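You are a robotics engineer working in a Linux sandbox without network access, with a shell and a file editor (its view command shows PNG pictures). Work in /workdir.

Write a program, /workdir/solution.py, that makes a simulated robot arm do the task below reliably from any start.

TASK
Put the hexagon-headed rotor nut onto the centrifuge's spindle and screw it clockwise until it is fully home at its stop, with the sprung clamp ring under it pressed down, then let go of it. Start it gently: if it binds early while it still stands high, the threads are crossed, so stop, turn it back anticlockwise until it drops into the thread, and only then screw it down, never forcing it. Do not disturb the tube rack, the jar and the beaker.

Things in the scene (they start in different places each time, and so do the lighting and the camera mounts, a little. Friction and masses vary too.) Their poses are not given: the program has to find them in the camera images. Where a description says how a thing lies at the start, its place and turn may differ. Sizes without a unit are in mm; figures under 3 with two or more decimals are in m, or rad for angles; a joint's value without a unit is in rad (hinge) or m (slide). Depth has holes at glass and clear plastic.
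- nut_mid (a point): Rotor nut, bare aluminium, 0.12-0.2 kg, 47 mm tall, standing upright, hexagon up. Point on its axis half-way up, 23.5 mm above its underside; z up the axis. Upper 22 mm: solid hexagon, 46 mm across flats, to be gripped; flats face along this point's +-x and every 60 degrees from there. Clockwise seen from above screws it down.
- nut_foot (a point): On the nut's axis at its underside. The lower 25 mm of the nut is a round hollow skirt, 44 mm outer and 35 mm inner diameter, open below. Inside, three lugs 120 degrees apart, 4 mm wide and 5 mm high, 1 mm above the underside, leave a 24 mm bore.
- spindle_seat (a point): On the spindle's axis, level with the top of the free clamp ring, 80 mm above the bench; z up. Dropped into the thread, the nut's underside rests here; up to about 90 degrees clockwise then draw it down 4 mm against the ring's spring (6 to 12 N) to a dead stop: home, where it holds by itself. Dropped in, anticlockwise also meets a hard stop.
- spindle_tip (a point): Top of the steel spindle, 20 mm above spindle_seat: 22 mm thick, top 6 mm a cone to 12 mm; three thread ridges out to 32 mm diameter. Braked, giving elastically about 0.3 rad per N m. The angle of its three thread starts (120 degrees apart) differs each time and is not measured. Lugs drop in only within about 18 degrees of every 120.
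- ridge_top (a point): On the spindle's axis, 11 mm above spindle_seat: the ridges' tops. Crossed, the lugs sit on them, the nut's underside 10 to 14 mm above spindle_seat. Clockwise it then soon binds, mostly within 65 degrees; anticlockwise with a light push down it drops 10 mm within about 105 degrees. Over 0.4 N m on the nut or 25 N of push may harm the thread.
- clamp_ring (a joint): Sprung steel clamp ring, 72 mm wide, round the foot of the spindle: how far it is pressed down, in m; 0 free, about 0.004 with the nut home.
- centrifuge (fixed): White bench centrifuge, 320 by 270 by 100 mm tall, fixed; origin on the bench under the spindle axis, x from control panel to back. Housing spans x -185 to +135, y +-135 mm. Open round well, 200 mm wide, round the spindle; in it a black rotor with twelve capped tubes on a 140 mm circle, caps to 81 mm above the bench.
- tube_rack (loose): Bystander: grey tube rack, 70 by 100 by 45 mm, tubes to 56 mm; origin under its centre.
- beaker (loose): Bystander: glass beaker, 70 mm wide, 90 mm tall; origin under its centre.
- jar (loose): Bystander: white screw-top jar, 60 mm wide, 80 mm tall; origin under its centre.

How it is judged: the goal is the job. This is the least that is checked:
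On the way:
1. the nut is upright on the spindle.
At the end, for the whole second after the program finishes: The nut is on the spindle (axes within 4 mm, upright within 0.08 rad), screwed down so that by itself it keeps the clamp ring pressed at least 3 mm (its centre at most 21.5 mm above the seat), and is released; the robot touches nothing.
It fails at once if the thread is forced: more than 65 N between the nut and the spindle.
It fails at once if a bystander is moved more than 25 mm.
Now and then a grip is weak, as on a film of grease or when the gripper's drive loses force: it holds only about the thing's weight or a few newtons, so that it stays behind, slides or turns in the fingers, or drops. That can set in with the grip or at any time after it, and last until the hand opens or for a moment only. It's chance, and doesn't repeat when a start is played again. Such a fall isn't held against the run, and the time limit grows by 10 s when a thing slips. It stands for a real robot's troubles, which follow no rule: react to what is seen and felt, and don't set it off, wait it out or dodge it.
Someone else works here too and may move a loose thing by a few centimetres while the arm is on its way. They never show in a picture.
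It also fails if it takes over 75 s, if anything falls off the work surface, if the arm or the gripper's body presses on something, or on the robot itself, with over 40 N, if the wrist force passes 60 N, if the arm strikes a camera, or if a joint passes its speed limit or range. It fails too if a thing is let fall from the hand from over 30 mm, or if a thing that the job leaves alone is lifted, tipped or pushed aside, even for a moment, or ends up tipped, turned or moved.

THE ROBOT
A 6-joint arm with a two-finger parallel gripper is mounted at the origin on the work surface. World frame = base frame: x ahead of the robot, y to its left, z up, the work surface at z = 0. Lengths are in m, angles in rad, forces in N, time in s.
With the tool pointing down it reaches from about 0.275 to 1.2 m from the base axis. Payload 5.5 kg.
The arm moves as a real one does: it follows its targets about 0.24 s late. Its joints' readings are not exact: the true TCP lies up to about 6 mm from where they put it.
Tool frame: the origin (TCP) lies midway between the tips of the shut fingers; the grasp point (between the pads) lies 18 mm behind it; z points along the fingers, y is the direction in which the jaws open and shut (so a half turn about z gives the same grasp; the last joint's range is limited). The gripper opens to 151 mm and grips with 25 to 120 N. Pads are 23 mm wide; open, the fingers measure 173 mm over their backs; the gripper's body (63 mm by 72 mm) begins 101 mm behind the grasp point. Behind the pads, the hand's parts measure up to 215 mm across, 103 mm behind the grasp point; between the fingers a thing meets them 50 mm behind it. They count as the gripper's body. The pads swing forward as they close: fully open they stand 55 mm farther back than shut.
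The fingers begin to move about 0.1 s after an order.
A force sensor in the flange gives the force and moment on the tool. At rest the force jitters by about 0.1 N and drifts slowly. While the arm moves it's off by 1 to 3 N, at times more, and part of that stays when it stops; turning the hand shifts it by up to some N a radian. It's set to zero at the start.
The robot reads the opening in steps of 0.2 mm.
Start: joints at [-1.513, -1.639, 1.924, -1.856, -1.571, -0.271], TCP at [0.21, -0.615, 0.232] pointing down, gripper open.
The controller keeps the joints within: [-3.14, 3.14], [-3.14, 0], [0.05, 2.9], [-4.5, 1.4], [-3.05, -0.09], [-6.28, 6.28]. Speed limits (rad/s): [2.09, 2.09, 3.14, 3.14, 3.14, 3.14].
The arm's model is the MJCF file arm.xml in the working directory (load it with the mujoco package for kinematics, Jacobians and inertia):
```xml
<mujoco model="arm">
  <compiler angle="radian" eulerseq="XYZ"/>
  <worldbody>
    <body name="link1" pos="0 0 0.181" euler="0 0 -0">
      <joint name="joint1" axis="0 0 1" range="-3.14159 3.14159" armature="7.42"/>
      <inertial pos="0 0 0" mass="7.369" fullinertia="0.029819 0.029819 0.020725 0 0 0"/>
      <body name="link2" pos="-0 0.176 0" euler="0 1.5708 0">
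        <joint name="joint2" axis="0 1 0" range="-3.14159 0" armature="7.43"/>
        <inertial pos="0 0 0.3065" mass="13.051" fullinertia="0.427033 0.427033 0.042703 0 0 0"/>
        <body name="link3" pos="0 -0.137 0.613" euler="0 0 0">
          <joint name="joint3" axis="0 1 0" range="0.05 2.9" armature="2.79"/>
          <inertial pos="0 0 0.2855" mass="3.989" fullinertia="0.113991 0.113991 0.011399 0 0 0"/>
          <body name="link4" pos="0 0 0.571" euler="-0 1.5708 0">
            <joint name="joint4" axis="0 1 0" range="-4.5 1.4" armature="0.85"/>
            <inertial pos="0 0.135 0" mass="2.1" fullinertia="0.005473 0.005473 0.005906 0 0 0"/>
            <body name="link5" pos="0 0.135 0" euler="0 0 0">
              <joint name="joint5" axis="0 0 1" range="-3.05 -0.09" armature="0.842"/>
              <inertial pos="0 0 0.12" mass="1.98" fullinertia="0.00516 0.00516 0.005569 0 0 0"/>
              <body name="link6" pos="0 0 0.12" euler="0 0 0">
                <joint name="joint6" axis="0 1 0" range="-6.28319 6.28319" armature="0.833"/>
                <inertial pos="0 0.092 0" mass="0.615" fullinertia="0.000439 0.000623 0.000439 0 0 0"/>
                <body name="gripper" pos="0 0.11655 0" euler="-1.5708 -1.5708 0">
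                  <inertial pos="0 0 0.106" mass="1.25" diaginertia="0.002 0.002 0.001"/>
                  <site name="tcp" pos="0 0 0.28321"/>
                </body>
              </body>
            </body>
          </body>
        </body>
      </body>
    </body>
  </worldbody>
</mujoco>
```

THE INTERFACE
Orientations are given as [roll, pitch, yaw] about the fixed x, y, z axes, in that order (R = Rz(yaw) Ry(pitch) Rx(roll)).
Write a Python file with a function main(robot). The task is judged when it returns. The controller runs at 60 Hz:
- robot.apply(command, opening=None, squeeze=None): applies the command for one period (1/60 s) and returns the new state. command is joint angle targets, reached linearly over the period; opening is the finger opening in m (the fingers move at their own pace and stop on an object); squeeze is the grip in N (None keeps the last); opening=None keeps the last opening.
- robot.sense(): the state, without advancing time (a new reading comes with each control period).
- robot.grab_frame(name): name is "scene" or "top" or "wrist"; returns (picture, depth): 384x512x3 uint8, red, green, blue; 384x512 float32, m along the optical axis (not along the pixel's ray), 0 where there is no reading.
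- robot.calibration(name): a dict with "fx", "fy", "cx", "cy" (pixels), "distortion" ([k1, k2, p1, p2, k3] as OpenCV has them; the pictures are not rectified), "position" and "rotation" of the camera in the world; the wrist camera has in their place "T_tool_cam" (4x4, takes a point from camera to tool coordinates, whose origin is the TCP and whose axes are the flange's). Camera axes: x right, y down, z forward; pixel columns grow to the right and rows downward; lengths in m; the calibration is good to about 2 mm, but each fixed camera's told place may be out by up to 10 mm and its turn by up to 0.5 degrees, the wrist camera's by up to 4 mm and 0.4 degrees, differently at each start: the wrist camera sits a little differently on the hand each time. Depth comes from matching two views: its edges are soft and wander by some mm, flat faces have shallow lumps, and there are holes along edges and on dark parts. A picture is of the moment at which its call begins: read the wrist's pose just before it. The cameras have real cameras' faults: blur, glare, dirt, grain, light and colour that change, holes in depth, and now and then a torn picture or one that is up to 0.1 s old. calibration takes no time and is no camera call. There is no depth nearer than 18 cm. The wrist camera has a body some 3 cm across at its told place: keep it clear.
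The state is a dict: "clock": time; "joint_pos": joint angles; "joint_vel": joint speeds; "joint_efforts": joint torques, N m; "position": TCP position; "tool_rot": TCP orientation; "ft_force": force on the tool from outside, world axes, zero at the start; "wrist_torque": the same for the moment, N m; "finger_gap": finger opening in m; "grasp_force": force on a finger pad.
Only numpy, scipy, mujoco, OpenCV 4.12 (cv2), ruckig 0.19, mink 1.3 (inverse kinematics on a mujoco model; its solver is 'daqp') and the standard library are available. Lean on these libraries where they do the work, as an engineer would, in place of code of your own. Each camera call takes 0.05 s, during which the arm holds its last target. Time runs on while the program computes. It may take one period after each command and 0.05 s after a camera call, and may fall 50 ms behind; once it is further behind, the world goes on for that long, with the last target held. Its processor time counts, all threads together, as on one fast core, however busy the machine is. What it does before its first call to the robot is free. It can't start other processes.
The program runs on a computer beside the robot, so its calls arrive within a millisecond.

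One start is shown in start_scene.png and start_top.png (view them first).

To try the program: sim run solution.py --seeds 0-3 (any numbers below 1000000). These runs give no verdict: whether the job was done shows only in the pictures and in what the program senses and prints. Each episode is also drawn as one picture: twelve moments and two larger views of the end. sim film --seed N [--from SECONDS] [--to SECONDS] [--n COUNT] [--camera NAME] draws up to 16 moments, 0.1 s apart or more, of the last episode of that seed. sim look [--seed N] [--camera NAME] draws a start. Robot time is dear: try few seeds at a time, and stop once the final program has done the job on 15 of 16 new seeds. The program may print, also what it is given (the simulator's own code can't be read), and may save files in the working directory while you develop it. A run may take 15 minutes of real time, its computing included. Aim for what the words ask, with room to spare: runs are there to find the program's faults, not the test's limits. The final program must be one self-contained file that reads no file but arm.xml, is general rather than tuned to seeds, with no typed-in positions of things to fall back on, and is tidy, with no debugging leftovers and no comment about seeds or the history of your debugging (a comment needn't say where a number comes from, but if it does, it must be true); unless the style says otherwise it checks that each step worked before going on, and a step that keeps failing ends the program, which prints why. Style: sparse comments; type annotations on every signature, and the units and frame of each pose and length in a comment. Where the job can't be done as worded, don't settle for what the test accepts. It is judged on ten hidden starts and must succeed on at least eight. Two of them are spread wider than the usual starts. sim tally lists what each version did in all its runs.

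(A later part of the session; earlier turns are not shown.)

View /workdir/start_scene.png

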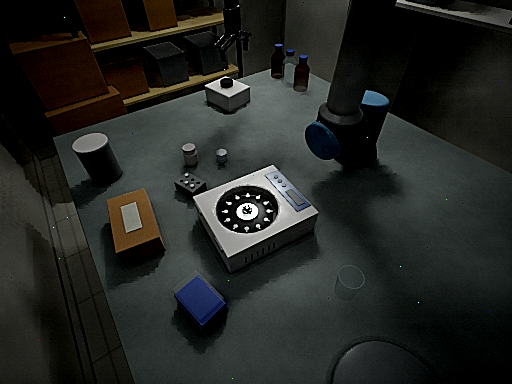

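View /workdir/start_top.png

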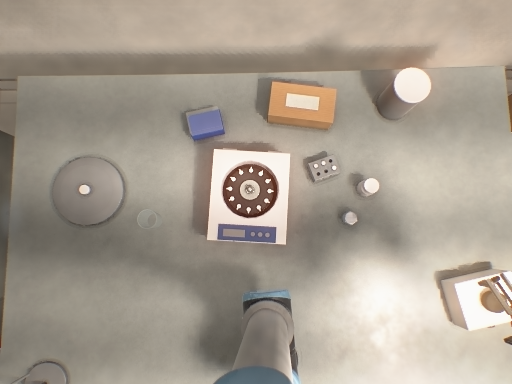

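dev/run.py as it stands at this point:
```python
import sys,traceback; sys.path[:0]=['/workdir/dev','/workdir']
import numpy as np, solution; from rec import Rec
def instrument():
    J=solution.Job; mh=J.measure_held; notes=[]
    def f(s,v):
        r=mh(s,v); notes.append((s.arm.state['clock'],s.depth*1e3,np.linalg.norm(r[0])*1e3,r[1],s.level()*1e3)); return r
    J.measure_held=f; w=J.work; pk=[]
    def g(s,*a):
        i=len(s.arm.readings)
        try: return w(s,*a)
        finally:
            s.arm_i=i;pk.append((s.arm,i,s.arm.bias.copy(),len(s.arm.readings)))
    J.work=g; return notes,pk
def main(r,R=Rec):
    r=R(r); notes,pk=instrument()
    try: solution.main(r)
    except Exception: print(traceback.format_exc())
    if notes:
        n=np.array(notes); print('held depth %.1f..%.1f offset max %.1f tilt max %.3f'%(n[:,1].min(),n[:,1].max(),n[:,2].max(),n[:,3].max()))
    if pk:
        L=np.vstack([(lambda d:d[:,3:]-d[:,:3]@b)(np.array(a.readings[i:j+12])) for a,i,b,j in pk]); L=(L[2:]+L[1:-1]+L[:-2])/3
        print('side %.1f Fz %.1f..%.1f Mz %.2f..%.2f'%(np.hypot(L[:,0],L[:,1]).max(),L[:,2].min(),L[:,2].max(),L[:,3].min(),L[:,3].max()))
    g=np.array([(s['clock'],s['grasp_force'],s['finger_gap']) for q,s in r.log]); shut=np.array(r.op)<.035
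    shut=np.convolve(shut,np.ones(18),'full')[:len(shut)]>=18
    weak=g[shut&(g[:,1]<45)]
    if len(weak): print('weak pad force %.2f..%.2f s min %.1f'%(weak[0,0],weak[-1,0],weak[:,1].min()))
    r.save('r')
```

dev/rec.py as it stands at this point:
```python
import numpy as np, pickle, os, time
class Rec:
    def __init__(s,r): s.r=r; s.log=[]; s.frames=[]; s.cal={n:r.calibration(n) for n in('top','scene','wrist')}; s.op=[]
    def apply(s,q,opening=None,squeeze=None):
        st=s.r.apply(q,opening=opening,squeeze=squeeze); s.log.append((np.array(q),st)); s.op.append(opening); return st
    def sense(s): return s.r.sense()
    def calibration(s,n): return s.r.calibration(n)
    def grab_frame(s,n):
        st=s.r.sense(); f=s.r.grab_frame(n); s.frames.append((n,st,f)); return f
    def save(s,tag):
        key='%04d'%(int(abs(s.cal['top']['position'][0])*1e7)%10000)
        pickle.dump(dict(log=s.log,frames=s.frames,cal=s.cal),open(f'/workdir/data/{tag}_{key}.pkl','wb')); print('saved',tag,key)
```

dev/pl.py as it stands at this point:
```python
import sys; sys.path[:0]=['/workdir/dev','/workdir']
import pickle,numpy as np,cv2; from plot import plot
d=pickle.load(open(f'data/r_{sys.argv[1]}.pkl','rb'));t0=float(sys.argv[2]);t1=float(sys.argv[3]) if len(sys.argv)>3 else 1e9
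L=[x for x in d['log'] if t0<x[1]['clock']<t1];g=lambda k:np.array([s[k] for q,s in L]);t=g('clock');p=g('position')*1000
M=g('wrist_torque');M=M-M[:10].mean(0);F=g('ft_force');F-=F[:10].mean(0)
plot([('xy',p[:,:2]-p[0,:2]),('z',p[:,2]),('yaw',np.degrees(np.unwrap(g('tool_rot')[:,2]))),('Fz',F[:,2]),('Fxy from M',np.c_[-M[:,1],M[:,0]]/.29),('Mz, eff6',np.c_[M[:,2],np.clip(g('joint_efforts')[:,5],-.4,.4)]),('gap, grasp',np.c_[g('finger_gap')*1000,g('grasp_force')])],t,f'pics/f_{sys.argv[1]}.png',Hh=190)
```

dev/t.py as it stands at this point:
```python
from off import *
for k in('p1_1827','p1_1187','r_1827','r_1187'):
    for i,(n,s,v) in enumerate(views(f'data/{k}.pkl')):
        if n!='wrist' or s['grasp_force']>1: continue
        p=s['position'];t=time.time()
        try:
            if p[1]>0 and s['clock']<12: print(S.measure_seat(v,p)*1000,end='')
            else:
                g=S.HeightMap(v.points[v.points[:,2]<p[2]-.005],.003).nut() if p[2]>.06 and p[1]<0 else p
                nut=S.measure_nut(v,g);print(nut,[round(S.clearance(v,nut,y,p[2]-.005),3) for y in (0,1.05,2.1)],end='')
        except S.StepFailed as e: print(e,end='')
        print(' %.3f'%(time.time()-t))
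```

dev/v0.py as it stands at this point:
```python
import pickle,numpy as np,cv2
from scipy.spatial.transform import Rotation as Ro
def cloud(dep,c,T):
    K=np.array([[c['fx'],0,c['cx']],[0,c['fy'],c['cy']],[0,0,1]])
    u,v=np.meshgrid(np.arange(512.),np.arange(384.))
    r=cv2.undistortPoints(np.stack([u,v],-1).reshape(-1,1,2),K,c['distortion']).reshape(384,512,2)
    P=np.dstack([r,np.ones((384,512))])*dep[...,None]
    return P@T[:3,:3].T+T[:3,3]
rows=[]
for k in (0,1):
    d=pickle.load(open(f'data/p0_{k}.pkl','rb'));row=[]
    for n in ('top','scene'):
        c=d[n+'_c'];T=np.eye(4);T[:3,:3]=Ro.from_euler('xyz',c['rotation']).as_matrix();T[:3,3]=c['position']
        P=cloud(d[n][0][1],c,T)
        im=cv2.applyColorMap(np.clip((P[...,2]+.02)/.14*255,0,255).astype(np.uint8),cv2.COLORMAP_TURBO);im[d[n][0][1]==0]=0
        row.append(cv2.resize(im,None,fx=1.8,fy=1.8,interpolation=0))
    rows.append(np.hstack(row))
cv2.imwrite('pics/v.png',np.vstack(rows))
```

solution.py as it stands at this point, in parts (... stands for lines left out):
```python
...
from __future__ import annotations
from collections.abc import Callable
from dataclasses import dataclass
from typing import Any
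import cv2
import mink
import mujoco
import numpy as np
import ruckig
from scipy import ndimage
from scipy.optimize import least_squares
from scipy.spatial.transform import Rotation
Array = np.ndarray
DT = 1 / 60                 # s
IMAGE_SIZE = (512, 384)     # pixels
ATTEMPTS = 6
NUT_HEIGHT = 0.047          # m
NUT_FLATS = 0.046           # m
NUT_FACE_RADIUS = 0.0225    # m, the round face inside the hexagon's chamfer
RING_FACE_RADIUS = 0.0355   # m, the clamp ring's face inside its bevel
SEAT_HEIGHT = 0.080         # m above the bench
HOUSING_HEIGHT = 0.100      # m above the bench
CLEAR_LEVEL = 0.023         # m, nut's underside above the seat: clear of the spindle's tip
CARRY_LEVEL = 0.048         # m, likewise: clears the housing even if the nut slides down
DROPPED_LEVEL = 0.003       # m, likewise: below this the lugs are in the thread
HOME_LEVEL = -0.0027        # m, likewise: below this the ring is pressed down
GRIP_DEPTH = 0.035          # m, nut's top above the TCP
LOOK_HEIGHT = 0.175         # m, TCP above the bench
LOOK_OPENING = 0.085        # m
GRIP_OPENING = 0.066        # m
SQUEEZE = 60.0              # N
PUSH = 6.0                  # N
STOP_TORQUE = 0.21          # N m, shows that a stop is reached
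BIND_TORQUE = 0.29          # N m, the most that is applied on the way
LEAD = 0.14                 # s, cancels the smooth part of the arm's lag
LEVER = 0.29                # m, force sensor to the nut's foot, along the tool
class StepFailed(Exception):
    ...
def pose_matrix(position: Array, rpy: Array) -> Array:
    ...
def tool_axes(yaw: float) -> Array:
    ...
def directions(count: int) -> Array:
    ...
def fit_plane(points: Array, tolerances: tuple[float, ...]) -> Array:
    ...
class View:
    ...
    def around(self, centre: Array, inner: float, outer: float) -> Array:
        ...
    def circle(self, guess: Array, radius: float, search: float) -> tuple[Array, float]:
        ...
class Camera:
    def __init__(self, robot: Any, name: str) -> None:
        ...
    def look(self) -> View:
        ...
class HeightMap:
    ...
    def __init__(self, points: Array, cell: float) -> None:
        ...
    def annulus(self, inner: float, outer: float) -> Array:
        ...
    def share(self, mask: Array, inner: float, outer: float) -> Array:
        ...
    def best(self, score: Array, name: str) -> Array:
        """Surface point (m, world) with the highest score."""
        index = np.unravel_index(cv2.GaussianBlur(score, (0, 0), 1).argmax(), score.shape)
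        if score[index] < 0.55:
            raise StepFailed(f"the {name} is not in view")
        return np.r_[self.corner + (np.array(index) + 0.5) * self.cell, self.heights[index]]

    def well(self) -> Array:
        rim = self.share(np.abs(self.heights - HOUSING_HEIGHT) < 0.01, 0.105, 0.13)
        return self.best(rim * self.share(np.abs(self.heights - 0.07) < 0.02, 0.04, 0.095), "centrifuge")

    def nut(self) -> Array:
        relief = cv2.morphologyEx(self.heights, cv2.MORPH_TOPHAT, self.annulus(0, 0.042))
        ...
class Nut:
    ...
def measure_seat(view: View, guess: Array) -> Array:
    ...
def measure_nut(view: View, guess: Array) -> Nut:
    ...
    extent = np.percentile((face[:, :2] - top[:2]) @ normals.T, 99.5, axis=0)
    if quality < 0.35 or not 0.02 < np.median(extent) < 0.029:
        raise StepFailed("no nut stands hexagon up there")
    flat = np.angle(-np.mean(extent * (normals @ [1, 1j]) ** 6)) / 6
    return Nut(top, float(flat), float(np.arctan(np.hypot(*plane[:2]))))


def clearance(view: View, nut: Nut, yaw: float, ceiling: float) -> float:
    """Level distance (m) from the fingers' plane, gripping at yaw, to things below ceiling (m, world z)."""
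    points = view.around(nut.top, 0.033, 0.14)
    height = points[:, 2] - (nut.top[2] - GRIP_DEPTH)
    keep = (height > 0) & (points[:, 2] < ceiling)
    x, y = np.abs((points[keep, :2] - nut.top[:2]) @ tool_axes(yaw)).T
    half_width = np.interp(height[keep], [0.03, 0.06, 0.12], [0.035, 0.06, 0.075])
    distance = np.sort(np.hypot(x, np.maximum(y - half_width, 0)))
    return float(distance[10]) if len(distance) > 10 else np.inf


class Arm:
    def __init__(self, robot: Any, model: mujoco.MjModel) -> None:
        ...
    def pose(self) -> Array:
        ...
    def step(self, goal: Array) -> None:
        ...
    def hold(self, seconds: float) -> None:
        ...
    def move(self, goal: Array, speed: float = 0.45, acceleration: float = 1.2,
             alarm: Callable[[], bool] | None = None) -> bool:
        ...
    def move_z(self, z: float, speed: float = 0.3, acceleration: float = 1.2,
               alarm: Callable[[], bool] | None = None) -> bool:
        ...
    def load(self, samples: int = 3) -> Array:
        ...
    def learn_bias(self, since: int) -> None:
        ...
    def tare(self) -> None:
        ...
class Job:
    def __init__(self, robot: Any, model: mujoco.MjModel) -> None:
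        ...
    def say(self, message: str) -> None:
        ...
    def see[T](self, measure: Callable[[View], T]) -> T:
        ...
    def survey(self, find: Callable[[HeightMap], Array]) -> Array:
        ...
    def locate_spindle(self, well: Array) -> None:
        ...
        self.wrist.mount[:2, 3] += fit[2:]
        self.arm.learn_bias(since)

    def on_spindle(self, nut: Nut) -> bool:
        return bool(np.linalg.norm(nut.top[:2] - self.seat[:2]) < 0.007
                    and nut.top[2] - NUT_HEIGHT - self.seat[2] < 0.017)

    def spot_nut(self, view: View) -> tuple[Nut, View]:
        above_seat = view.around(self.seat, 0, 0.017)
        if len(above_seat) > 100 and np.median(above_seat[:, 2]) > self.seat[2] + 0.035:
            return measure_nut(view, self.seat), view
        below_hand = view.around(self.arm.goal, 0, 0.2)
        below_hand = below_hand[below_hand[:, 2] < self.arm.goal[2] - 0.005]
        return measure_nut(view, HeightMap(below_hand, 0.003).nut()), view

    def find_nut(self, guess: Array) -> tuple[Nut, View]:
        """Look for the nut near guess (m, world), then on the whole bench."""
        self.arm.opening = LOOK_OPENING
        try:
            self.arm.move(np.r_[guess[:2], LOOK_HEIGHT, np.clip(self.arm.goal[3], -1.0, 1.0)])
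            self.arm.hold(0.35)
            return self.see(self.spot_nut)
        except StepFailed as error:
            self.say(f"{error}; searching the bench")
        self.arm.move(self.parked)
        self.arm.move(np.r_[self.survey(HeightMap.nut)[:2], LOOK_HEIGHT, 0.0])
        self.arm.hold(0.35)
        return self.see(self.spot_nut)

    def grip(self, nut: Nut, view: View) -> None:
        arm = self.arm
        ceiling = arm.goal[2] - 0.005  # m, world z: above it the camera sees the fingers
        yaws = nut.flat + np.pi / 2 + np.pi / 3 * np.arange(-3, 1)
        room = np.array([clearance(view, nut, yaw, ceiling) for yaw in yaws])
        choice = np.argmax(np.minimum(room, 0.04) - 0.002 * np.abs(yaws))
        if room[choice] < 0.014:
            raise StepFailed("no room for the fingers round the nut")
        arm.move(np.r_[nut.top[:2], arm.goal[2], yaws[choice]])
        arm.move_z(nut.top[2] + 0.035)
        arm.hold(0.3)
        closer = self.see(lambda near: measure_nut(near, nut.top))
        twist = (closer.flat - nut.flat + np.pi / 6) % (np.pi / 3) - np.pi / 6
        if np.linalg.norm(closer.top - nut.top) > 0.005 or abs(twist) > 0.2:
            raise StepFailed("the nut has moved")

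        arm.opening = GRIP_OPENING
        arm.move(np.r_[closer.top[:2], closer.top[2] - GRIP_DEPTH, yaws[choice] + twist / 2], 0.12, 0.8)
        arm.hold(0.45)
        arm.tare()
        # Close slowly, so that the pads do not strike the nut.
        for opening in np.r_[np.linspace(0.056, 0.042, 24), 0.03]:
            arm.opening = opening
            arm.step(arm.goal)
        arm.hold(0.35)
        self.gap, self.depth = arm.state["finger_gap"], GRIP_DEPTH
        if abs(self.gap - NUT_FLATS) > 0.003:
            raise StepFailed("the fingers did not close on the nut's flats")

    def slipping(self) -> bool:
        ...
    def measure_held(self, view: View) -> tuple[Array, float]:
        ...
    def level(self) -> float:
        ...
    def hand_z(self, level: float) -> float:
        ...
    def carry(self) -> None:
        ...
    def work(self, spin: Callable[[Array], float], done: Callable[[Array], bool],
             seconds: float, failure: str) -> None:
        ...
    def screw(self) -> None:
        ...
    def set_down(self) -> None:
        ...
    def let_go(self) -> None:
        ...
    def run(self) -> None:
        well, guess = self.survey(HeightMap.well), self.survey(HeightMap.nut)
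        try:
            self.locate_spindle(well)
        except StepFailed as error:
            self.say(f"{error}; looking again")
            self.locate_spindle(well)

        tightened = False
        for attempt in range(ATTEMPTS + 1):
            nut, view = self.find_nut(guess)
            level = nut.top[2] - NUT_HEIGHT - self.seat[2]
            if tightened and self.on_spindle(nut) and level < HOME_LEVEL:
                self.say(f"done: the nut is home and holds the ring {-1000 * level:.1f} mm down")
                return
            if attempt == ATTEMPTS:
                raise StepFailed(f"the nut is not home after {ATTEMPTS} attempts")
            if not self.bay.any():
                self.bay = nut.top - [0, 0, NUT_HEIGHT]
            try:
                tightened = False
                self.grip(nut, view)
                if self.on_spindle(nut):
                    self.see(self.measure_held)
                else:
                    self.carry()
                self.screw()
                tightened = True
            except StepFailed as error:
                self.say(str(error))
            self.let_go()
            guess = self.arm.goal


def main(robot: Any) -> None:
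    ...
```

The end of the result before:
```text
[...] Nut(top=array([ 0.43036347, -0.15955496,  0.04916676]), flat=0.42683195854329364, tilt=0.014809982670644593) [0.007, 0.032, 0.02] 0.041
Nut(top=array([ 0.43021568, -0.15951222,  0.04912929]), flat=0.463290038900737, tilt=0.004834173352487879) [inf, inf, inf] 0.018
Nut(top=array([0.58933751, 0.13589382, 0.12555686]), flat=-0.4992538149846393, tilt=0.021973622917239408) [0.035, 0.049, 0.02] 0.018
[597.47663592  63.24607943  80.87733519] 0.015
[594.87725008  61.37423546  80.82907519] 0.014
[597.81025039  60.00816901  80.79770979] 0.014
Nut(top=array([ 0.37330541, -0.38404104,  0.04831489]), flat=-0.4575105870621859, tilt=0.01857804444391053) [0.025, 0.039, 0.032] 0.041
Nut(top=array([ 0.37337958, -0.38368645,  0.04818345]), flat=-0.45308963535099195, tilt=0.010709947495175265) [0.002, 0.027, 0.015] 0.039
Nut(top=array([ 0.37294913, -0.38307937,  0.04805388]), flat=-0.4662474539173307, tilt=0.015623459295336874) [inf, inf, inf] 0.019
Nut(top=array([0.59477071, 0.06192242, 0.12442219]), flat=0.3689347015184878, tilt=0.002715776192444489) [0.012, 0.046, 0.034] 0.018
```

```bash
cd /workdir; python - <<'E'
s=open('solution.py').read()
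s=s.replace('''    def well(self) -> Array:''','''    def solid(self) -> Array:
        """Surface points (m, world), without the strays that depth has along edges."""
        heights = cv2.morphologyEx(self.heights * self.seen, cv2.MORPH_OPEN, np.ones((3, 3), np.uint8))
        return np.c_[self.corner + (np.argwhere(self.seen) + 0.5) * self.cell, heights[self.seen]]

    def well(self) -> Array:''')
a=s.index('def clearance');b=s.index('class Arm')
s=s[:a]+'''def clearance(ground: Array, nut: Nut, yaw: float) -> float:
    """Level distance (m) from the fingers' mid-plane, gripping at yaw, to the ground points (m, world)."""
    x, y = np.abs((ground[:, :2] - nut.top[:2]) @ tool_axes(yaw)).T
    height = ground[:, 2] - (nut.top[2] - GRIP_DEPTH)
    half_width = np.interp(height, [0.03, 0.06, 0.12], [0.035, 0.06, 0.075])
    distance = np.hypot(x, np.maximum(y - half_width, 0))
    return float(np.min(distance[(height > 0) & (np.hypot(x, y) > 0.036)], initial=np.inf))


'''+s[b:]
s=s.replace('''    def spot_nut(self, view: View) -> tuple[Nut, View]:
        above_seat = view.around(self.seat, 0, 0.017)
        if len(above_seat) > 100 and np.median(above_seat[:, 2]) > self.seat[2] + 0.035:
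            return measure_nut(view, self.seat), view
        below_hand = view.around(self.arm.goal, 0, 0.2)
        below_hand = below_hand[below_hand[:, 2] < self.arm.goal[2] - 0.005]
        return measure_nut(view, HeightMap(below_hand, 0.003).nut()), view
''','''    def spot_nut(self, view: View) -> tuple[Nut, HeightMap]:
        points = view.around(self.arm.goal, 0, 0.22)
        ground = HeightMap(points[points[:, 2] < self.arm.goal[2] - 0.005], 0.003)
        above_seat = view.around(self.seat, 0, 0.017)
        if len(above_seat) > 100 and np.median(above_seat[:, 2]) > self.seat[2] + 0.035:
            return measure_nut(view, self.seat), ground
        return measure_nut(view, ground.nut()), ground
''')
s=s.replace("def find_nut(self, guess: Array) -> tuple[Nut, View]","def find_nut(self, guess: Array) -> tuple[Nut, HeightMap]").replace("def grip(self, nut: Nut, view: View)","def grip(self, nut: Nut, ground: HeightMap)")
s=s.replace("        ceiling = arm.goal[2] - 0.005  # m, world z: above it the camera sees the fingers\n","").replace("clearance(view, nut, yaw, ceiling)","clearance(ground.solid(), nut, yaw)")
s=s.replace("nut, view = self.find_nut","nut, ground = self.find_nut").replace("self.grip(nut, view)","self.grip(nut, ground)")
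open('solution.py','w').write(s)
E
sed -i 's/S.clearance(v,nut,y,p\[2\]-.005)/S.clearance(S.HeightMap(v.points[v.points[:,2]<p[2]-.005],.003).solid(),nut,y)/; s/>1: continue/>1 or s["position"][2]<.05: continue/' dev/t.py; python dev/t.py | grep Nut | sed 's/.*tilt//'
```

```text
=0.013496263824815401) [0.053, 0.107, 0.083] 0.092
=0.01176031469604845) [0.053, 0.106, 0.082] 0.092
=0.010516583103950525) [inf, inf, inf] 0.084
=0.0036018652292503645) [inf, inf, inf] 0.104
=0.015248849403747952) [inf, inf, inf] 0.077
=0.009208632032987748) [inf, inf, inf] 0.075
=0.009105413346369478) [inf, inf, inf] 0.114
=0.00440448957382726) [inf, inf, inf] 0.128
=0.013027442589256557) [inf, inf, inf] 0.122
=0.016493168202389438) [inf, inf, inf] 0.137
=0.009801544895763303) [0.291, 0.284, 0.269] 0.099
=0.009882143702717667) [0.29, 0.284, 0.268] 0.093
=0.009984043069512637) [0.05, 0.107, 0.082] 0.088
=0.014809982670644593) [inf, inf, inf] 0.084
=0.021973622917239408) [0.063, 0.064, 0.063] 0.066
=0.01857804444391053) [0.226, 0.272, 0.23] 0.089
=0.010709947495175265) [0.253, 0.285, 0.253] 0.083
=0.002715776192444489) [0.064, 0.063, 0.063] 0.063
```

```bash
cd /workdir; sim run dev/run.py --seeds 3-6
```

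```text
seed 3: ran (34.61 s, 0.11 s of it while the program computed)
  peaks (forces smoothed over 0.04 s; joint_speed as a share of its limit): {'wrist_N': 8.91, 'joint_speed': 0.64}; upsets: ['nut was moved 25 mm at 0.9 s']
  printed:
     20.5 s  the nut stands 10 mm high, crossed: turning it back
     25.6 s  the nut is in the thread: screwing it down
     33.2 s  done: the nut is home and holds the ring 3.4 mm down
    held depth 34.4..34.5 offset max 0.6 tilt max 0.009
    side 2.2 Fz -1.3..7.2 Mz -0.03..0.23
    saved r 6830
seed 4: ran (34.36 s, 0.11 s of it while the program computed)
  peaks (forces smoothed over 0.04 s; joint_speed as a share of its limit): {'wrist_N': 8.99, 'joint_speed': 0.64}
  printed:
     21.6 s  the nut stands 10 mm high, crossed: turning it back
     25.1 s  the nut is in the thread: screwing it down
     33.0 s  done: the nut is home and holds the ring 3.5 mm down
    held depth 33.8..33.9 offset max 0.5 tilt max 0.020
    side 2.2 Fz -1.1..7.1 Mz -0.03..0.25
    saved r 0591
seed 5: ran (31.36 s, 0.19 s of it while the program computed)
  peaks (forces smoothed over 0.04 s; joint_speed as a share of its limit): {'wrist_N': 8.27, 'joint_speed': 0.79}
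  printed:
     21.2 s  the nut is in the thread: screwing it down
     29.9 s  done: the nut is home and holds the ring 3.4 mm down
    held depth 34.0..34.1 offset max 0.3 tilt max 0.012
    side 3.1 Fz -0.9..7.1 Mz -0.03..0.26
    saved r 2129
seed 6: ran (34.03 s, 0.1 s of it while the program computed)
  peaks (forces smoothed over 0.04 s; joint_speed as a share of its limit): {'wrist_N': 10.3, 'joint_speed': 0.64}
  printed:
     21.4 s  the nut stands 10 mm high, crossed: turning it back
     25.1 s  the nut is in the thread: screwing it down
     32.6 s  done: the nut is home and holds the ring 3.4 mm down
    held depth 34.1..34.2 offset max 0.5 tilt max 0.010
    side 1.8 Fz -0.7..6.7 Mz -0.04..0.25
    saved r 6108
seed 3 drawn, picture: /workdir/pics/film_10_3.png
seed 4 drawn, picture: /workdir/pics/film_10_4.png
seed 5 drawn, picture: /workdir/pics/film_10_5.png
seed 6 drawn, picture: /workdir/pics/film_10_6.png
4 run
```

```bash
cd /workdir; cat > dev/inj.py <<'E'
import sys,json; sys.path[:0]=['/workdir/dev','/workdir']
import numpy as np, run, solution; from rec import Rec
PLAN=json.load(open('/workdir/dev/plan.json'))
JOB=[]; _i=solution.Job.__init__
def init(s,*a): _i(s,*a); JOB.append(s)
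solution.Job.__init__=init
class Inj(Rec):
    def __init__(s,r):
        super().__init__(r); s.key='%04d'%(int(abs(s.cal['top']['position'][0])*1e7)%10000); s.f=PLAN[s.key]; s.t0=None; s.over=False
    def apply(s,q,opening=None,squeeze=None):
        st=s.r.sense(); j=JOB[0]; d=np.linalg.norm(st['position'][:2]-j.seat[:2]); yaw=st['tool_rot'][2]; z=st['position'][2]
        if s.t0 is None and st['grasp_force']>40 and opening<.035 and eval(s.f[0]): s.t0=st['clock']; print('INJECT',s.f,round(s.t0,2))
        o=opening
        if s.t0 is not None and not s.over:
            if opening>.06 or st['clock']-s.t0>s.f[1]: s.over=True
            else: o=s.f[2]
        st=s.r.apply(q,opening=o,squeeze=squeeze); s.log.append((np.array(q),st)); s.op.append(opening); return st
def main(r): run.main(r,Inj)
E
cat > dev/plan.json <<'E'
{"6830":["z>.12 and d<.33",0.4,0.048],"0591":["z>.12 and d<.17",0.4,0.048],"2129":["z>.12 and d<.09",0.4,0.048],"6108":["d<.005 and z<.106 and yaw>.1",99,0.0465]}
E
sim run dev/inj.py --seeds 3-6
```

```text
seed 3: ran (36.02 s, 0.07 s of it while the program computed)
  peaks (forces smoothed over 0.04 s; joint_speed as a share of its limit): {'wrist_N': 10.19, 'joint_speed': 0.64}; upsets: ['nut was moved 25 mm at 0.8 s']
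  printed:
     13.3 s  the nut stayed behind
    INJECT ['z>.12 and d<.33', 0.4, 0.048] 21.03
     21.4 s  the grip is slipping
     21.8 s  the nut has slipped out of the fingers
     23.5 s  no nut stands hexagon up there; searching the bench
     27.5 s  no room for the fingers round the nut
     28.7 s  no room for the fingers round the nut
     29.7 s  no room for the fingers round the nut
     32.9 s  no nut stands hexagon up there
     34.6 s  giving up: the nut is not home after 6 attempts
    held depth 26.8..34.3 offset max 0.6 tilt max 0.011
    weak pad force 12.65..21.75 s min 0.0
    saved r 6830
seed 4: ran (25.39 s, 0.07 s of it while the program computed)
  peaks (forces smoothed over 0.04 s; joint_speed as a share of its limit): {'wrist_N': 7.69, 'joint_speed': 0.64}
  printed:
    INJECT ['z>.12 and d<.17', 0.4, 0.048] 16.37
     16.7 s  the grip is slipping
     17.1 s  the nut has slipped out of the fingers
     18.8 s  no nut stands hexagon up there; searching the bench
     24.0 s  giving up: no nut stands hexagon up there
    held depth 34.0..34.0 offset max 0.2 tilt max 0.020
    weak pad force 16.48..17.08 s min 0.0
    saved r 0591
seed 5: ran (23.0 s)
  peaks (forces smoothed over 0.04 s; joint_speed as a share of its limit): {'wrist_N': 8.25, 'joint_speed': 0.79}
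  printed:
    INJECT ['z>.12 and d<.09', 0.4, 0.048] 14.17
     14.6 s  the grip is slipping
     15.0 s  the nut has slipped out of the fingers
     16.8 s  no nut stands hexagon up there; searching the bench
     21.6 s  giving up: no nut stands hexagon up there
    held depth 34.1..34.1 offset max 0.2 tilt max 0.011
    weak pad force 14.28..15.02 s min 0.0
    saved r 2129
seed 6: ran (39.17 s, 0.05 s of it while the program computed)
  peaks (forces smoothed over 0.04 s; joint_speed as a share of its limit): {'wrist_N': 10.13, 'joint_speed': 0.64}
  printed:
     21.4 s  the nut stands 10 mm high, crossed: turning it back
    INJECT ['d<.005 and z<.106 and yaw>.1', 99, 0.0465] 23.63
     23.8 s  the nut slips in the fingers
     29.4 s  the nut is in the thread: screwing it down
     37.8 s  done: the nut is home and holds the ring 3.4 mm down
    held depth 34.1..34.3 offset max 0.6 tilt max 0.009
    side 3.2 Fz -0.4..7.0 Mz -0.04..0.25
    weak pad force 23.75..23.77 s min 1.9
    saved r 6108
seed 3 drawn, picture: /workdir/pics/film_14_3.png
seed 4 drawn, picture: /workdir/pics/film_14_4.png
seed 5 drawn, picture: /workdir/pics/film_14_5.png
seed 6 drawn, picture: /workdir/pics/film_14_6.png
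4 run
```

```bash
cd /workdir; python dev/pl.py 6830 11.5 14.5; python - <<'E'
import pickle,cv2,numpy as np
T=[]
for k,ts in(('6830',(23.2,27.2,32.6)),('0591',(18.5,23.7)),('2129',(16.5,21.3))):
    d=pickle.load(open(f'data/r_{k}.pkl','rb'));fr=[f for f in d['frames'] if f[0]=='wrist']
    for t in ts:
        n,s,(im,dep)=min(fr,key=lambda f:abs(f[1]['clock']-t));a=im[...,::-1].copy();cv2.putText(a,k+' %.1f'%s['clock'],(4,16),0,.6,(0,0,255),2);T.append(a)
    if k!='2129':T.append([f for f in d['frames'] if f[0]=='top'][-1][2][0][...,::-1])
cv2.imwrite('pics/v.png',np.vstack([np.hstack(T[i:i+3]) for i in(0,3,6)]))
E
```

View /workdir/pics/v.png

View /workdir/pics/f_6830.png

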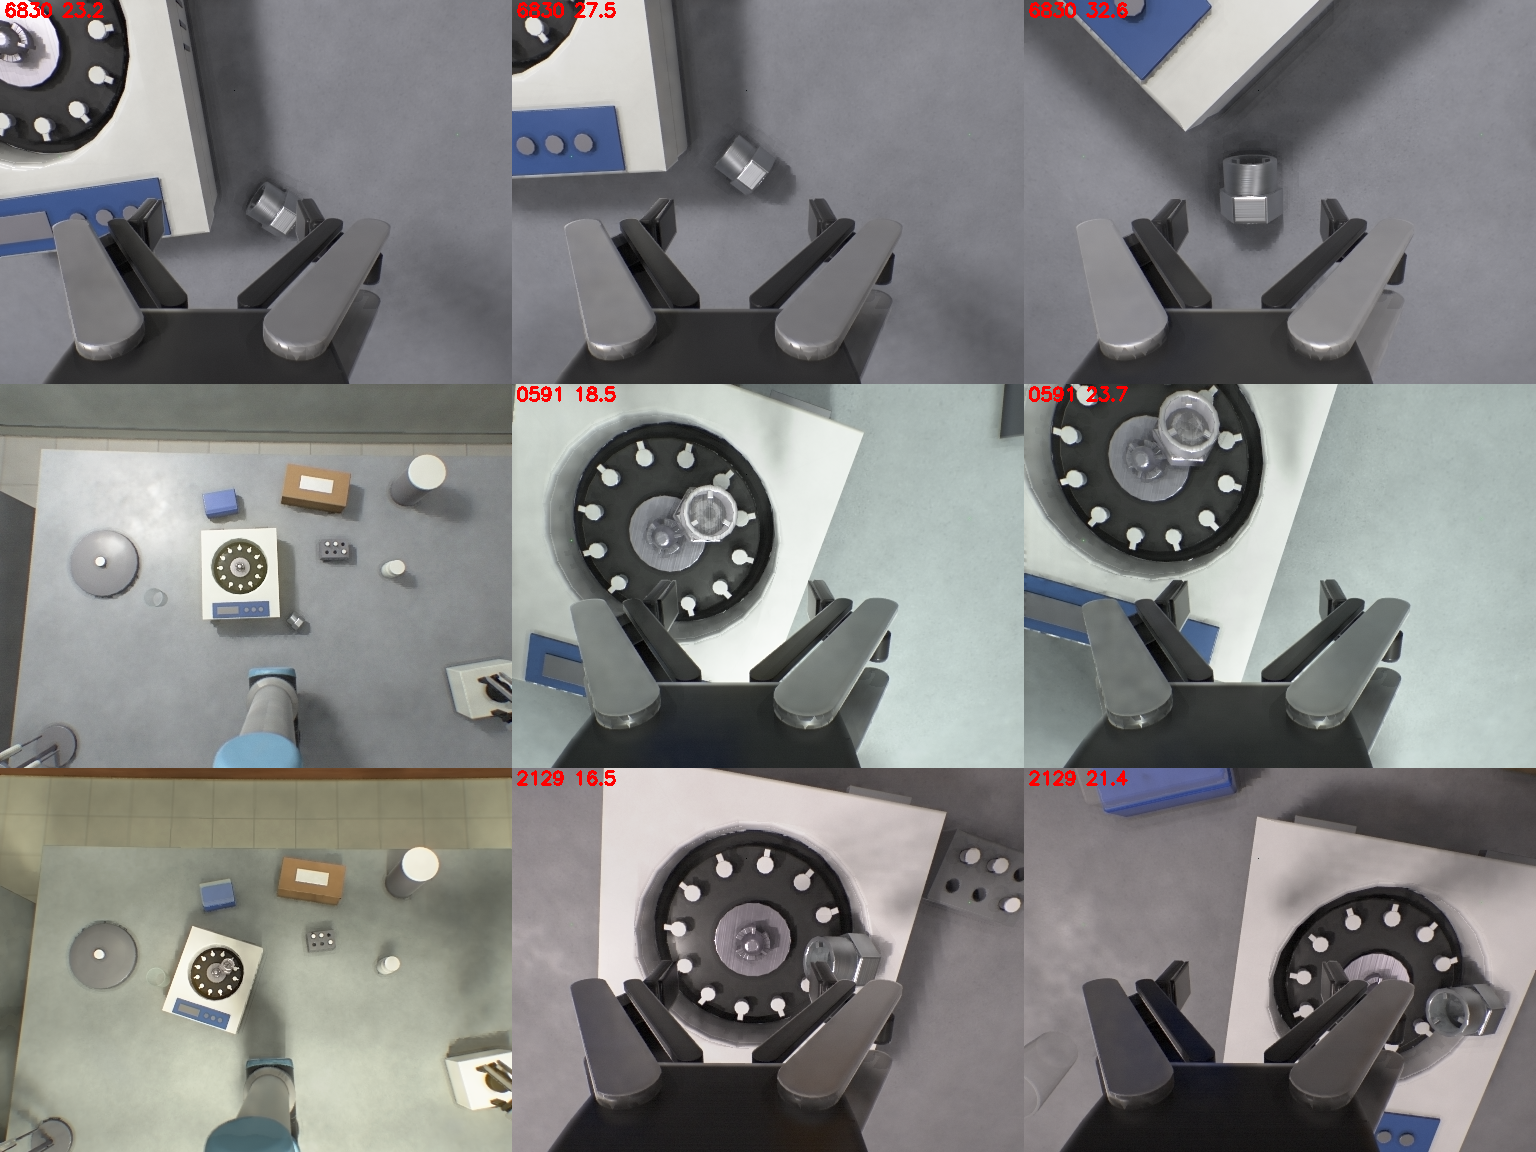

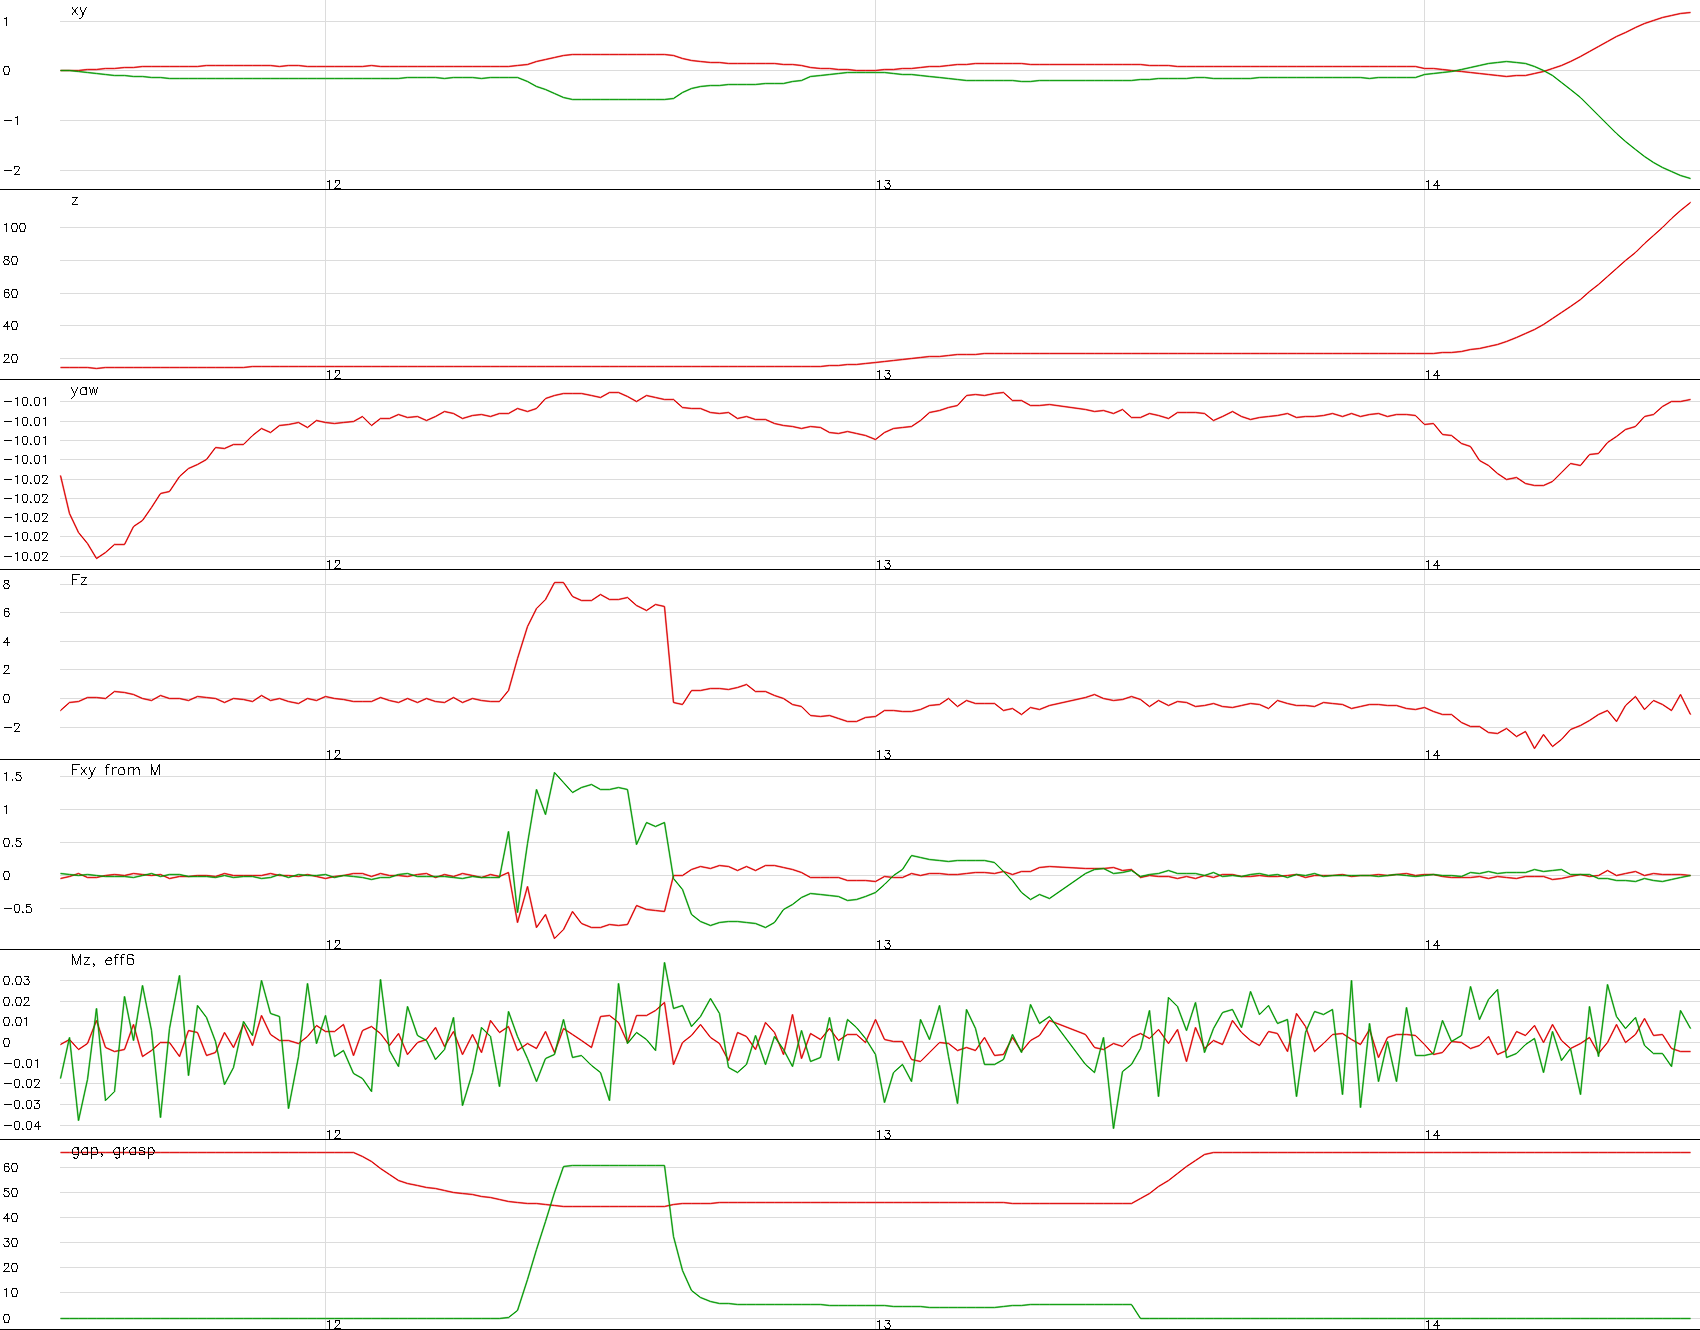

